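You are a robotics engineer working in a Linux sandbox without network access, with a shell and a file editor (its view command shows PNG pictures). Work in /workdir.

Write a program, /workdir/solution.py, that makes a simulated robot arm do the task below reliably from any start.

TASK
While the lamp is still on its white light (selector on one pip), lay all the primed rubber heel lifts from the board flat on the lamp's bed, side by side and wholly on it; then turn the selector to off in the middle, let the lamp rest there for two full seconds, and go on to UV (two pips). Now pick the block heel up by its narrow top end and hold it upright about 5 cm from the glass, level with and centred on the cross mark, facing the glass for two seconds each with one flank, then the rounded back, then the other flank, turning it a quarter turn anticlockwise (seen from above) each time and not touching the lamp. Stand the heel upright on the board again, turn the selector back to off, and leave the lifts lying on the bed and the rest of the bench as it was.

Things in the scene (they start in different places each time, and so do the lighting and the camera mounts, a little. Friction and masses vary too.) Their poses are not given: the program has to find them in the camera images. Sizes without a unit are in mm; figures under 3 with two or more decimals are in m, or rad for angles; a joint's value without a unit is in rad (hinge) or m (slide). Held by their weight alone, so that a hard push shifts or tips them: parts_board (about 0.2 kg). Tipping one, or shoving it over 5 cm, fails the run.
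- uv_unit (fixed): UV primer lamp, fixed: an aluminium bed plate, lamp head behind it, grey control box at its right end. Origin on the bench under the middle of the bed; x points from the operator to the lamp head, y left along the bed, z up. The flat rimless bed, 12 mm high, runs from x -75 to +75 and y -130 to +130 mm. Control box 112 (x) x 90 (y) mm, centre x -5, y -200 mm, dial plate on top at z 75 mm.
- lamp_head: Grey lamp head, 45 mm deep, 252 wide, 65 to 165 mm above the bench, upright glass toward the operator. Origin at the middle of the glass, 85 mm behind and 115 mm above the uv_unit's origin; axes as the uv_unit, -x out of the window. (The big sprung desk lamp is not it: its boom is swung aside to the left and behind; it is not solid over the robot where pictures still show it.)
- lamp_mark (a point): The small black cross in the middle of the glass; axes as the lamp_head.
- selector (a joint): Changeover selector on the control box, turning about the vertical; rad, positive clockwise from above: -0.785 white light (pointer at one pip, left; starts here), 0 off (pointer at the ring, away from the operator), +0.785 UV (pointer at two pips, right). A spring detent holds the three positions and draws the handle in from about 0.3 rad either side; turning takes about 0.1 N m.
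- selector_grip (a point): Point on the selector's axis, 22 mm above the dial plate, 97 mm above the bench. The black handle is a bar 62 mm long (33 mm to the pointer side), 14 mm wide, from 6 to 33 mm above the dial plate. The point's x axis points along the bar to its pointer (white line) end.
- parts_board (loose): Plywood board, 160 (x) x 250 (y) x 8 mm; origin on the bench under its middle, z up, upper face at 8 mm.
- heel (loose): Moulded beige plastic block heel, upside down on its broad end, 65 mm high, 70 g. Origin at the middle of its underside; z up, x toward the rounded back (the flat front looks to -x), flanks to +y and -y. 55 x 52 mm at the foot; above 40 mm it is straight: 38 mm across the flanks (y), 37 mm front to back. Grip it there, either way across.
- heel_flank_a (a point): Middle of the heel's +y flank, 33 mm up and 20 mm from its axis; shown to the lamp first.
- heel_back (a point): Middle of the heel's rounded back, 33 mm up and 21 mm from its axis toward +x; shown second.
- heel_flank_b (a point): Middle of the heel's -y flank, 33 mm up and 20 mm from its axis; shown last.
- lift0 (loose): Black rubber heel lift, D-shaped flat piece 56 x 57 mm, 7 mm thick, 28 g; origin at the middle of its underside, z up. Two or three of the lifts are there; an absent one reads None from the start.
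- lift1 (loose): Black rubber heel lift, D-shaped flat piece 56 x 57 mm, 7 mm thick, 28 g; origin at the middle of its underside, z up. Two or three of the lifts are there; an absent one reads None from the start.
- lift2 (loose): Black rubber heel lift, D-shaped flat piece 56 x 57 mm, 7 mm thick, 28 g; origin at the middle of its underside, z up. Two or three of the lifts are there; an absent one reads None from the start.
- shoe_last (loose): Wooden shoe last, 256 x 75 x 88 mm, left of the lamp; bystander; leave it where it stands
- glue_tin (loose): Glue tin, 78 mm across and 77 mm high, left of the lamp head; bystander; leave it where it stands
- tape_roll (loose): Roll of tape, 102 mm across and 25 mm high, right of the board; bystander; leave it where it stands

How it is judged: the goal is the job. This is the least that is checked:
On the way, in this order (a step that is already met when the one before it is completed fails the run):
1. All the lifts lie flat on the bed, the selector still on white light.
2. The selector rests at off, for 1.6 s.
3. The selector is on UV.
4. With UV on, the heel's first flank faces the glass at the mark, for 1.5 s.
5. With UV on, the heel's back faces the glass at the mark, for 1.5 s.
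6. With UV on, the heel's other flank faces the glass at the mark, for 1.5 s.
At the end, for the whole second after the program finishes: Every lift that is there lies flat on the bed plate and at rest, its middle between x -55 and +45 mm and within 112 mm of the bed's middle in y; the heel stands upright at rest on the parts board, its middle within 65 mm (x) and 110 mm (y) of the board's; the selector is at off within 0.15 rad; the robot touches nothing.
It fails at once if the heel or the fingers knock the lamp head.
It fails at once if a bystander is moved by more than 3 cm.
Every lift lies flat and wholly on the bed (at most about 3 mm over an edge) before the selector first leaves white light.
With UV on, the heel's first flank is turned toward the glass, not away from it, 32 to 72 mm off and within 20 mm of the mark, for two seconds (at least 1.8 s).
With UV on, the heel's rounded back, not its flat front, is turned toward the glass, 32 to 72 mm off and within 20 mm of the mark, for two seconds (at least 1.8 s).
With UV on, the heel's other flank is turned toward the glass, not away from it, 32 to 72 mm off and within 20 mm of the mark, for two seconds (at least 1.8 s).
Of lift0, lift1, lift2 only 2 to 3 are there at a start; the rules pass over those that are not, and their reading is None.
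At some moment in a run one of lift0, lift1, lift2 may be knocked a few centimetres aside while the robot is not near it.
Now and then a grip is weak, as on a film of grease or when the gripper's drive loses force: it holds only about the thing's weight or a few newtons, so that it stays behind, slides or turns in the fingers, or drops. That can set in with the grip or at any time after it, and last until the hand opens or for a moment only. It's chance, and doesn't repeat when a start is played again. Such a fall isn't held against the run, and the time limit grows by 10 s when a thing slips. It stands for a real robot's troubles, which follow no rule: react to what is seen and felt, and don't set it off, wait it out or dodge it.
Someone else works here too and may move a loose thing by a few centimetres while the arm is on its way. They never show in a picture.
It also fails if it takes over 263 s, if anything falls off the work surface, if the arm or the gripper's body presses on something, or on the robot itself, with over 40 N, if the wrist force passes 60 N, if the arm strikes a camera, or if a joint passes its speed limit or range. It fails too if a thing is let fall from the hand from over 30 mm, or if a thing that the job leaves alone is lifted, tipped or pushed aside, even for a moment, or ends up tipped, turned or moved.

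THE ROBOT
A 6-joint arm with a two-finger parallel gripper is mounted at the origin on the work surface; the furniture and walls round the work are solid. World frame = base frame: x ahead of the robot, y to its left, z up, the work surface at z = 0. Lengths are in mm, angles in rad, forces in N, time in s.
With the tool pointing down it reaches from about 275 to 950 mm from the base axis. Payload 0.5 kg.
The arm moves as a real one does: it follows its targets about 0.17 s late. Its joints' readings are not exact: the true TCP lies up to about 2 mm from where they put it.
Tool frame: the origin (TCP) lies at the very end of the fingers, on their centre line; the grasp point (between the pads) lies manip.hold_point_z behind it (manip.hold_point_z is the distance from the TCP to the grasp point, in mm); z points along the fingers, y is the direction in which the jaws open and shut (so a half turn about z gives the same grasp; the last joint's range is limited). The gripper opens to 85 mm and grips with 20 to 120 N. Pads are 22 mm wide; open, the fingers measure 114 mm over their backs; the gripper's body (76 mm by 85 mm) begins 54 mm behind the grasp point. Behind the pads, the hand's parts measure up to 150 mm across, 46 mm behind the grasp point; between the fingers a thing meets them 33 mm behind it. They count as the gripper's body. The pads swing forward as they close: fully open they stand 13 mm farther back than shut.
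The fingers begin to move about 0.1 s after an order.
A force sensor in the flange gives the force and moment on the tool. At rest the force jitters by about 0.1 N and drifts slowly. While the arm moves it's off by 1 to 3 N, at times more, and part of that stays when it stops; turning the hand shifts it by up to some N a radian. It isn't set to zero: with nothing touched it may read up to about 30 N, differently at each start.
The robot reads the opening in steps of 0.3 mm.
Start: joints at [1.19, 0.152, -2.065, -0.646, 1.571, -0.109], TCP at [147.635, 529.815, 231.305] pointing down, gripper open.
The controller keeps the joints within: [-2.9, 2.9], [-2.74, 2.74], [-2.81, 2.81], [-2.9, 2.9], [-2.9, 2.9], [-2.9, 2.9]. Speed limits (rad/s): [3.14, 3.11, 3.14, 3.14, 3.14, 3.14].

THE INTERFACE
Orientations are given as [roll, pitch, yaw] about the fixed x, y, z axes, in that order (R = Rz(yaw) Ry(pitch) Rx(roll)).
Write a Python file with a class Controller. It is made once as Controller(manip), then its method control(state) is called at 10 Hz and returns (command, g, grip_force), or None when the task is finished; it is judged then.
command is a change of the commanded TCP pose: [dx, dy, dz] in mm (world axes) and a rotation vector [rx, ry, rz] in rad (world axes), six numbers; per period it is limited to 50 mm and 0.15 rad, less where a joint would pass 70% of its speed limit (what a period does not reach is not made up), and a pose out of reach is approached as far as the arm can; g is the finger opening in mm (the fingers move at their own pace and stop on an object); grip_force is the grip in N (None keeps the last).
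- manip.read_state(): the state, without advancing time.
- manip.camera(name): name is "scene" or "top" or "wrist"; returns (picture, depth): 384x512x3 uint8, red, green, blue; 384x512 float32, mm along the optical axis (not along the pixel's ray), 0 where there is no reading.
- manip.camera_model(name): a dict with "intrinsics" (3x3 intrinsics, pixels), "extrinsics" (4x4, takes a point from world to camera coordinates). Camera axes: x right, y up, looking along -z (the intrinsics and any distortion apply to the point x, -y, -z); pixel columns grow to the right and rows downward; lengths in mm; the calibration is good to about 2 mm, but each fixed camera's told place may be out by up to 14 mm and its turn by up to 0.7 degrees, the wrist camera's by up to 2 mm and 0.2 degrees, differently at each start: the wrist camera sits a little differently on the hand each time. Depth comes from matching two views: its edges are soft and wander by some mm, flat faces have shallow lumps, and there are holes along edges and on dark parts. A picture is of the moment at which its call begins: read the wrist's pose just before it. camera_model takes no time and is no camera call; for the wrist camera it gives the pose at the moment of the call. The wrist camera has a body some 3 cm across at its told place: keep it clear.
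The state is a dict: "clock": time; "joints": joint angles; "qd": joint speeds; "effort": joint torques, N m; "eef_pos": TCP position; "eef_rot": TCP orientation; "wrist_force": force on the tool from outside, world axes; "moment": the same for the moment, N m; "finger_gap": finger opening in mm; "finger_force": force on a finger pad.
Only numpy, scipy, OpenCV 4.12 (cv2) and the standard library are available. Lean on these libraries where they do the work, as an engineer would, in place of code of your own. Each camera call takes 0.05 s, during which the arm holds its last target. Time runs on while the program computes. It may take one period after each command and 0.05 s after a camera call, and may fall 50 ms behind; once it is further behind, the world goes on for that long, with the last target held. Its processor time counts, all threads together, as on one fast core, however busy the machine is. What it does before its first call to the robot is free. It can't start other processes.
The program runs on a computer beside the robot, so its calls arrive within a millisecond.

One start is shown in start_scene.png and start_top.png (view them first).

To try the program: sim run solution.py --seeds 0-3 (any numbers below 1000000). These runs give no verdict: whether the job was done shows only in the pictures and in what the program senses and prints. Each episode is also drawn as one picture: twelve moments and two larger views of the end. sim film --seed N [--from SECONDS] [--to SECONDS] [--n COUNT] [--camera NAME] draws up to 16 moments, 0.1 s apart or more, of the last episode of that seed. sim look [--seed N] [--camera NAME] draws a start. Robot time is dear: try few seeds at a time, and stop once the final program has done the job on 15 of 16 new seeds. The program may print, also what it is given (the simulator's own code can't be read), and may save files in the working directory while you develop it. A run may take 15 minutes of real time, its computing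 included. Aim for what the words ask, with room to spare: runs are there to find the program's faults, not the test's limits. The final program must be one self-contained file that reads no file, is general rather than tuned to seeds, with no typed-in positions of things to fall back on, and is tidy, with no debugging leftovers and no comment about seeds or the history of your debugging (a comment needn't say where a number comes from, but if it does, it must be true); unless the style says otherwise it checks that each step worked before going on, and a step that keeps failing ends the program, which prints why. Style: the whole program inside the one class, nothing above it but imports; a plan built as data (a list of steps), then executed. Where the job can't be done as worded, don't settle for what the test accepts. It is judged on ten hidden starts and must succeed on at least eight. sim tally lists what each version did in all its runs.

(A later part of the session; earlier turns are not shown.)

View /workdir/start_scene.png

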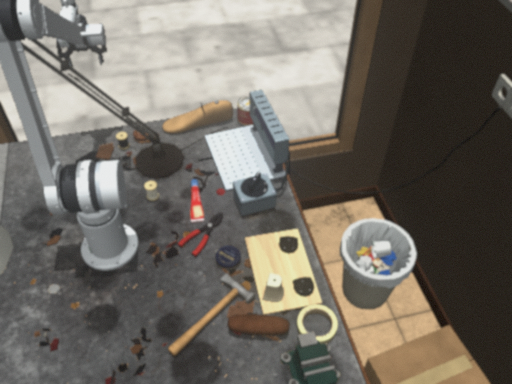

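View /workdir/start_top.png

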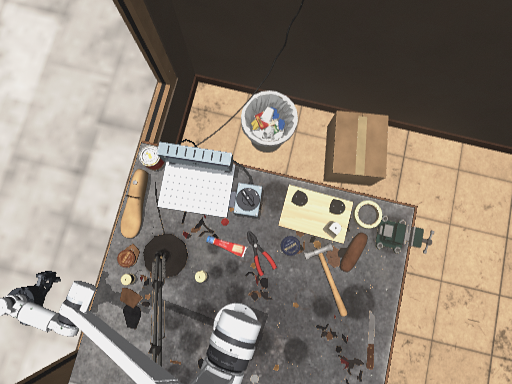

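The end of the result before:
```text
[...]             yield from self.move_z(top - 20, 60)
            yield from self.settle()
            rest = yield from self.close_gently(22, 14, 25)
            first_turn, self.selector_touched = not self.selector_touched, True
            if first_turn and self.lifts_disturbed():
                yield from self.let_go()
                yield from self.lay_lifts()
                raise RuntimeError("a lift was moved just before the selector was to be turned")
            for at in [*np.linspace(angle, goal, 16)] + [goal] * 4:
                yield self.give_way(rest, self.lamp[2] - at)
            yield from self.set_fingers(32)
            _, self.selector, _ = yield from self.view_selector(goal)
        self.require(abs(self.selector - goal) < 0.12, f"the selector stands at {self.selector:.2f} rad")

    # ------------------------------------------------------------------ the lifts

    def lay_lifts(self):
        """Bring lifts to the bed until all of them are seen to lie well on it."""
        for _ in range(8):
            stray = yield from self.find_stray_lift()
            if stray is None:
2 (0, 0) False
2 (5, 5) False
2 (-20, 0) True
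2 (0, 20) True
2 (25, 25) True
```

```bash
cd /workdir; md5sum solution.py; sim run solution.py --seeds 100-107 > b1.txt; grep -v -e "done: [^c]" -e "check the heel" b1.txt
```

```text
f29d0bb8badb796e337feea049d584c2  solution.py
seed 100: ran (126.14 s, 1.19 s of it while the program computed)
  peaks (forces smoothed over 0.04 s; joint_speed as a share of its limit): {'wrist_N': 24.33, 'joint_speed': 0.56}; upsets: ['lift1 knocked at 24.7 s']
  printed:
     124.7 s  done: check the lifts
seed 101: ran (127.74 s, 1.09 s of it while the program computed)
  peaks (forces smoothed over 0.04 s; joint_speed as a share of its limit): {'wrist_N': 25.89, 'joint_speed': 0.53}; upsets: ['lift0 knocked at 28.5 s']
  printed:
     126.2 s  done: check the lifts
seed 102: ran (146.4 s, 1.0 s of it while the program computed)
  peaks (forces smoothed over 0.04 s; joint_speed as a share of its limit): {'wrist_N': 26.42, 'joint_speed': 0.53}; upsets: ['lift1 knocked at 17.5 s']
  printed:
     144.9 s  done: check the lifts
seed 103: ran (125.13 s, 1.33 s of it while the program computed)
  peaks (forces smoothed over 0.04 s; joint_speed as a share of its limit): {'wrist_N': 16.47, 'joint_speed': 0.56}; upsets: ['lift1 knocked at 24.8 s']
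  printed:
     123.7 s  done: check the lifts
seed 104: ran (127.91 s, 1.26 s of it while the program computed)
  peaks (forces smoothed over 0.04 s; joint_speed as a share of its limit): {'wrist_N': 25.71, 'joint_speed': 0.53}; upsets: ['lift0 knocked at 27.2 s']
  printed:
     126.5 s  done: check the lifts
seed 105: ran (146.66 s, 1.26 s of it while the program computed)
  peaks (forces smoothed over 0.04 s; joint_speed as a share of its limit): {'wrist_N': 28.15, 'joint_speed': 0.56}; upsets: ['lift1 knocked at 27.3 s']
  printed:
     145.3 s  done: check the lifts
seed 106: ran (150.27 s, 1.37 s of it while the program computed)
  peaks (forces smoothed over 0.04 s; joint_speed as a share of its limit): {'wrist_N': 19.84, 'joint_speed': 0.56}; upsets: ['lift0 knocked at 42.2 s']
  printed:
     148.9 s  done: check the lifts
seed 107: ran (126.31 s, 1.61 s of it while the program computed)
  peaks (forces smoothed over 0.04 s; joint_speed as a share of its limit): {'wrist_N': 21.69, 'joint_speed': 0.56}; upsets: ['lift1 knocked at 48.0 s']
  printed:
     124.9 s  done: check the lifts
seed 100 drawn, picture: /workdir/pics/film_40_100.png
seed 101 drawn, picture: /workdir/pics/film_40_101.png
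seed 102 drawn, picture: /workdir/pics/film_40_102.png
seed 103 drawn, picture: /workdir/pics/film_40_103.png
seed 104 drawn, picture: /workdir/pics/film_40_104.png
seed 105 drawn, picture: /workdir/pics/film_40_105.png
seed 106 drawn, picture: /workdir/pics/film_40_106.png
seed 107 drawn, picture: /workdir/pics/film_40_107.png
8 run
```

```bash
cd /workdir; cat > sheet.py <<'E'
import re,sys,subprocess,cv2,numpy as np
txt=open(sys.argv[1]).read();rows=[]
for blk in re.split(r'(?=^seed \d+: )',txt,flags=re.M)[1:]:
    seed=re.match(r'seed (\d+)',blk)[1]
    end=cv2.imread(re.search(rf'seed {seed} drawn, picture: (\S+)',txt)[1])[675:]
    ims=[]
    ts=[float(t) for t in re.findall(r'([\d.]+) s  done: show',blk)]
    for t in ts:
        p=subprocess.run(f'sim film --seed {seed} --from {t-1} --to {t-.9} --n 1 --camera wrist',shell=True,capture_output=True,text=True).stdout.split()[-1]
        im=cv2.imread(p);h=im.shape[0];ims.append(cv2.resize(im[:,:int(h*4/3)],(300,225),interpolation=cv2.INTER_AREA))
    ims+=[np.zeros((225,300,3),'u1')]*(3-len(ims))
    r=np.hstack(ims+[cv2.resize(end[:,:600],(300,225),interpolation=cv2.INTER_AREA),cv2.resize(end[130:330,740:1140],(450,225))]);cv2.putText(r,seed,(5,215),0,.7,(0,255,0),2);rows.append(r)
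cv2.imwrite('m.png',np.vstack(rows))
E
python3 sheet.py b1.txt
```

View /workdir/m.png

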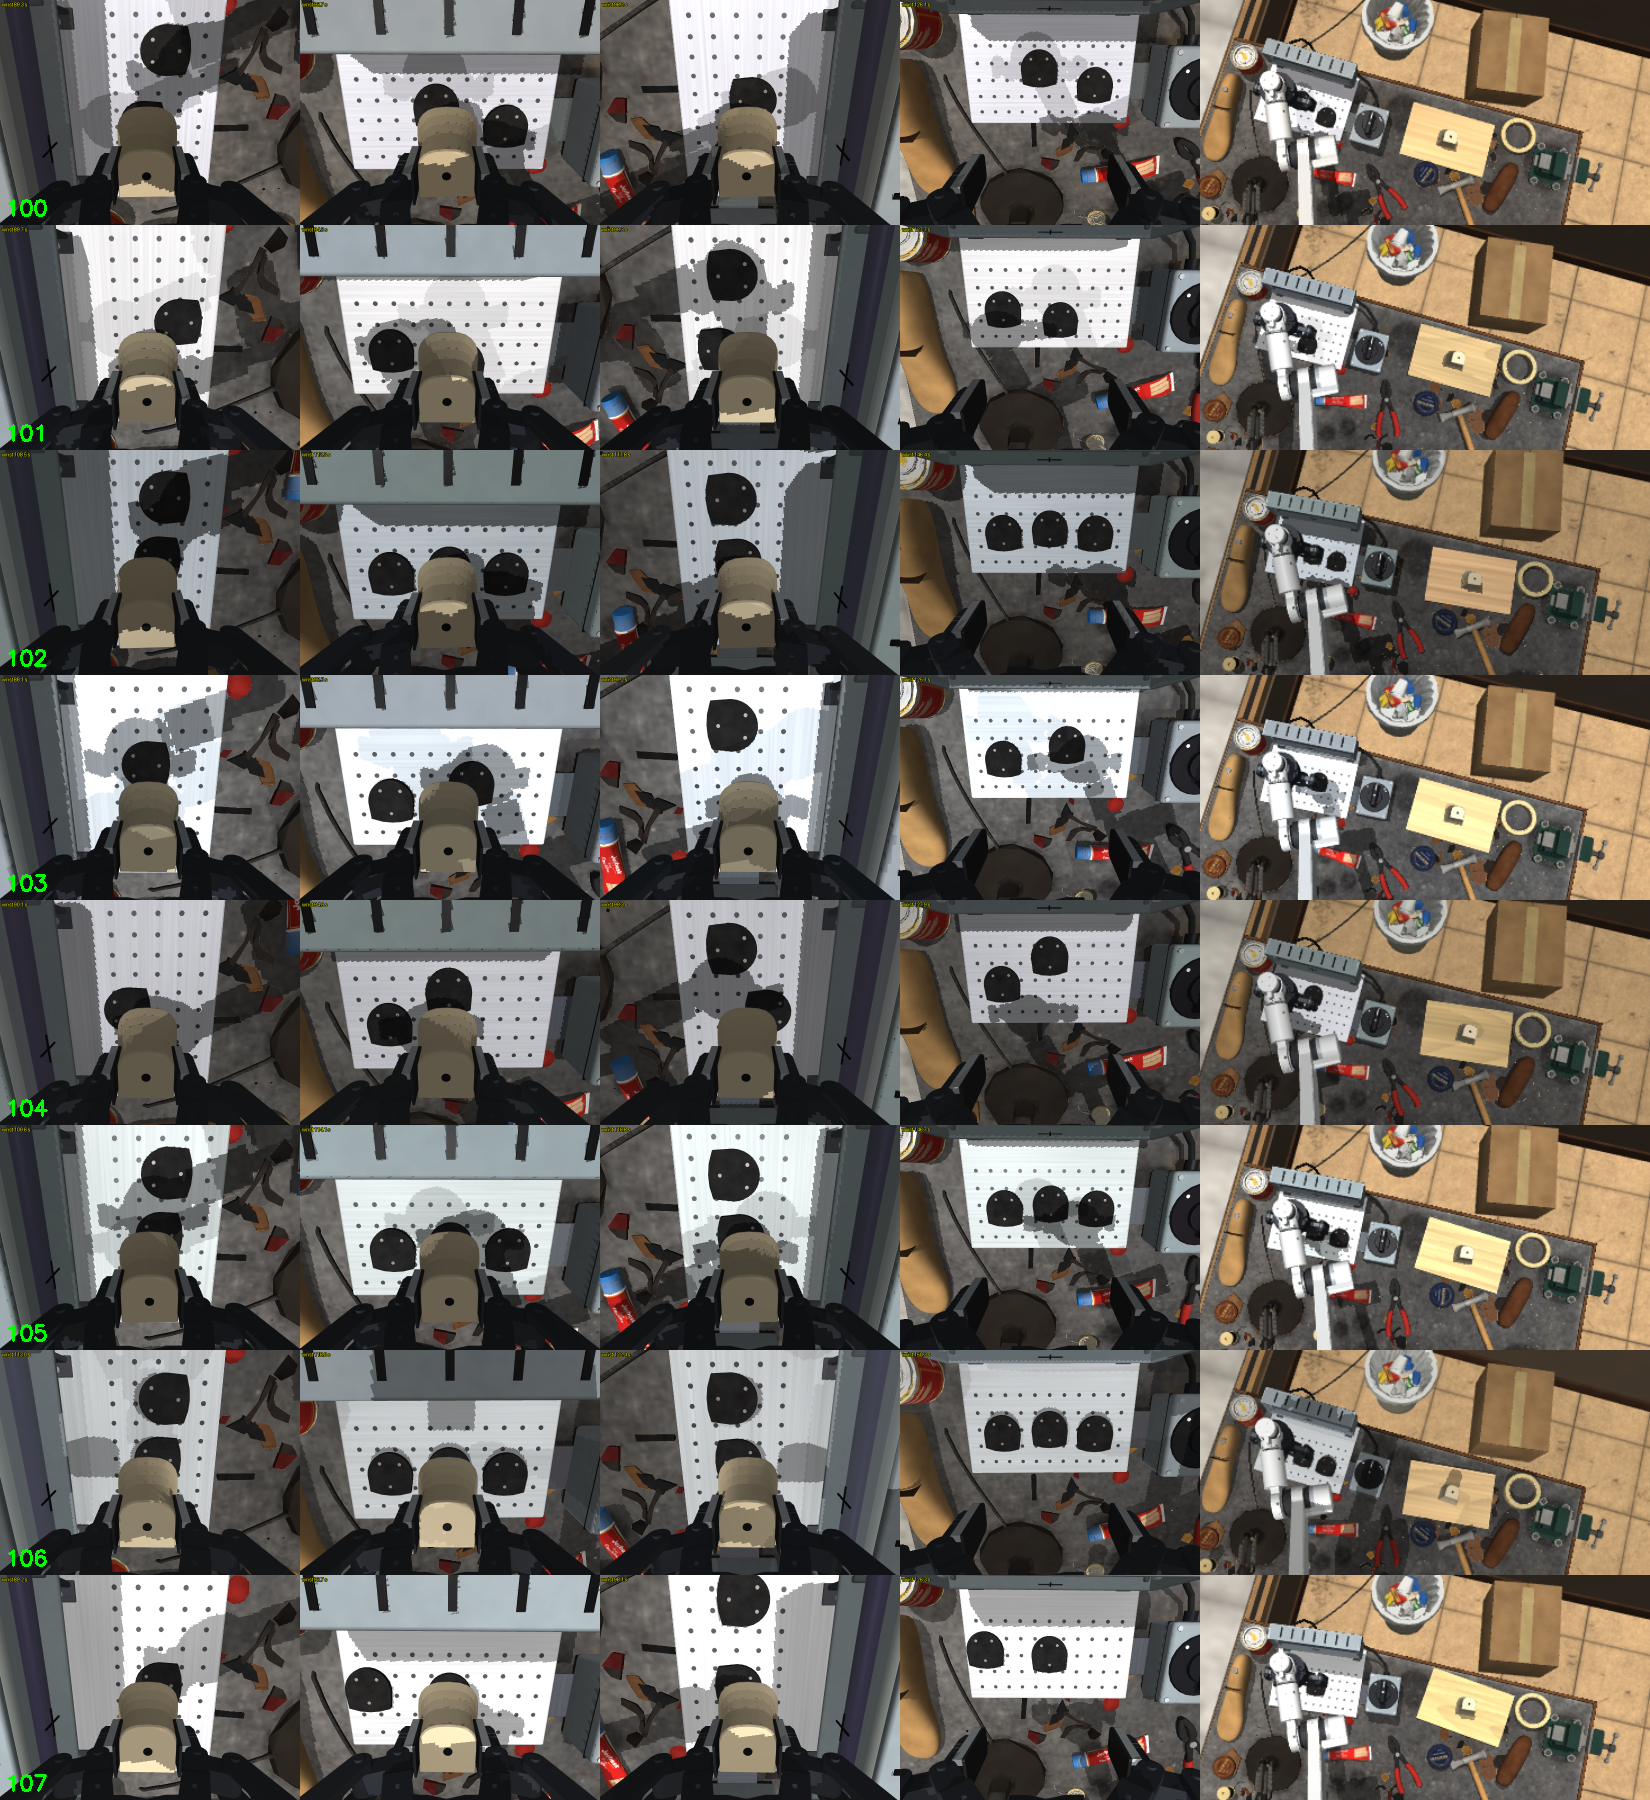

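```bash
cd /workdir; python3 - <<'E'
import subprocess,cv2,numpy as np
r=[]
for s in [102,104]+list(range(200,240)):
    p=subprocess.run(f'sim look --seed {s} --camera top',shell=True,capture_output=True,text=True).stdout.split()[-1]
    im=cv2.imread(p);g=cv2.cvtColor(im,cv2.COLOR_BGR2GRAY)
    b=im[205:225,295:335].reshape(-1,3);b=b[b[:,2]>np.percentile(b[:,2],60)].mean(0)
    r.append((int(np.median(g[180:200,180:215])),s,b.round().tolist(),round(b[1]/b[0],2),round(b[1]/b[2],2)))
for x in sorted(r)[:8]:print(x)
print(min(x[3] for x in r),min(x[4] for x in r))
E
sim film --seed 102 --from 3.4 --to 108 --n 12 --camera wrist
```

```text
(203, 233, [176.0, 219.0, 241.0], np.float64(1.25), np.float64(0.91))
(216, 212, [177.0, 221.0, 239.0], np.float64(1.25), np.float64(0.92))
(223, 205, [168.0, 218.0, 236.0], np.float64(1.3), np.float64(0.93))
(224, 207, [180.0, 222.0, 239.0], np.float64(1.24), np.float64(0.93))
(224, 211, [183.0, 223.0, 240.0], np.float64(1.22), np.float64(0.93))
(224, 238, [159.0, 206.0, 229.0], np.float64(1.3), np.float64(0.9))
(226, 203, [166.0, 215.0, 235.0], np.float64(1.29), np.float64(0.91))
(227, 235, [181.0, 226.0, 243.0], np.float64(1.25), np.float64(0.93))
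1.14 0.9
picture: /workdir/pics/part_30_102.png
```

View /workdir/pics/part_30_102.png

```bash
cd /workdir; python3 - <<'E'
import cv2,numpy as np,glob
r=[]
for p in glob.glob('pics/look_*.png'):
    im=cv2.imread(p);g=cv2.cvtColor(im,cv2.COLOR_BGR2GRAY)
    b=im[200:225,292:340].reshape(-1,3).astype(float);b=b[b[:,2]>200]
    if len(b)>100: r.append((np.percentile(b[:,1]/b[:,0],[10,50,90]).round(2).tolist(),np.median(b,0).tolist(),p))
for x in sorted(r)[:5]:print(x)
im=cv2.imread('pics/film_40_102.png');print(im[675+130:675+150,250:350].reshape(-1,3).mean(0),im[675+40:675+55,250:350].reshape(-1,3).mean(0))
E
```

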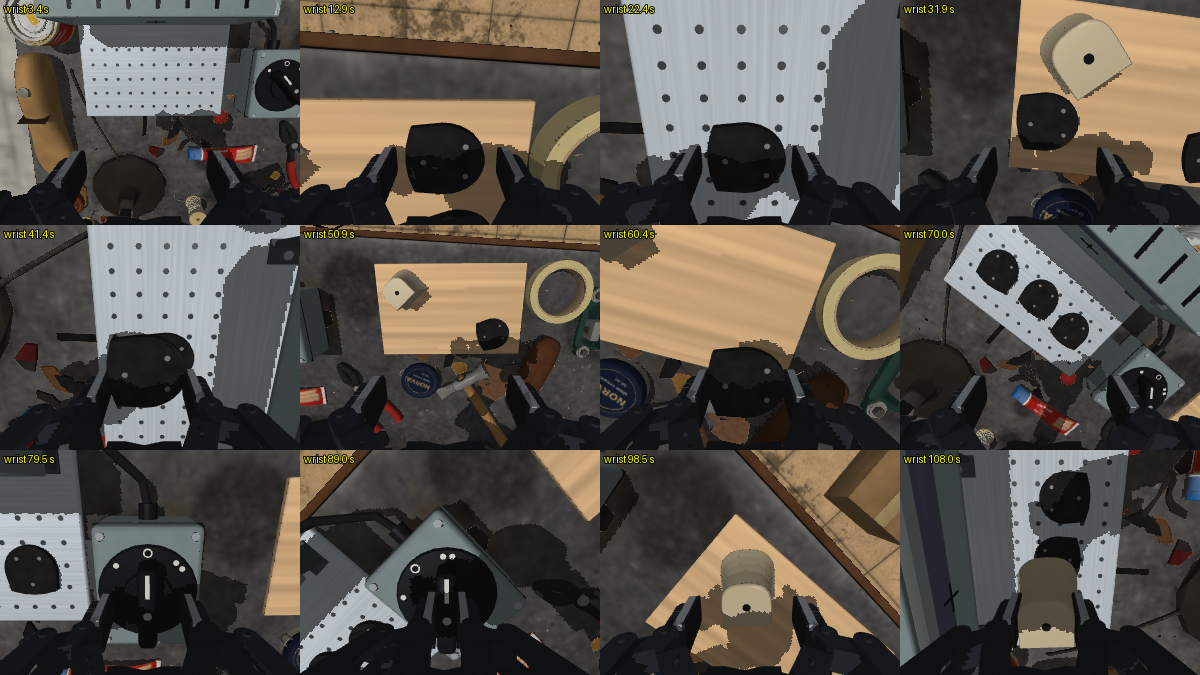

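```text
([1.07, 1.26, 1.29], [183.0, 232.0, 242.0], 'pics/look_43.png')
([1.1, 1.15, 1.21], [204.0, 235.0, 236.0], 'pics/look_7.png')
([1.15, 1.19, 1.26], [201.0, 240.0, 240.0], 'pics/look_39.png')
([1.16, 1.22, 1.26], [192.0, 233.0, 235.0], 'pics/look_8.png')
([1.16, 1.24, 1.25], [172.0, 214.0, 233.0], 'pics/look_41.png')
[91.205 89.083 86.799] [90.058      87.19666667 83.81866667]
```

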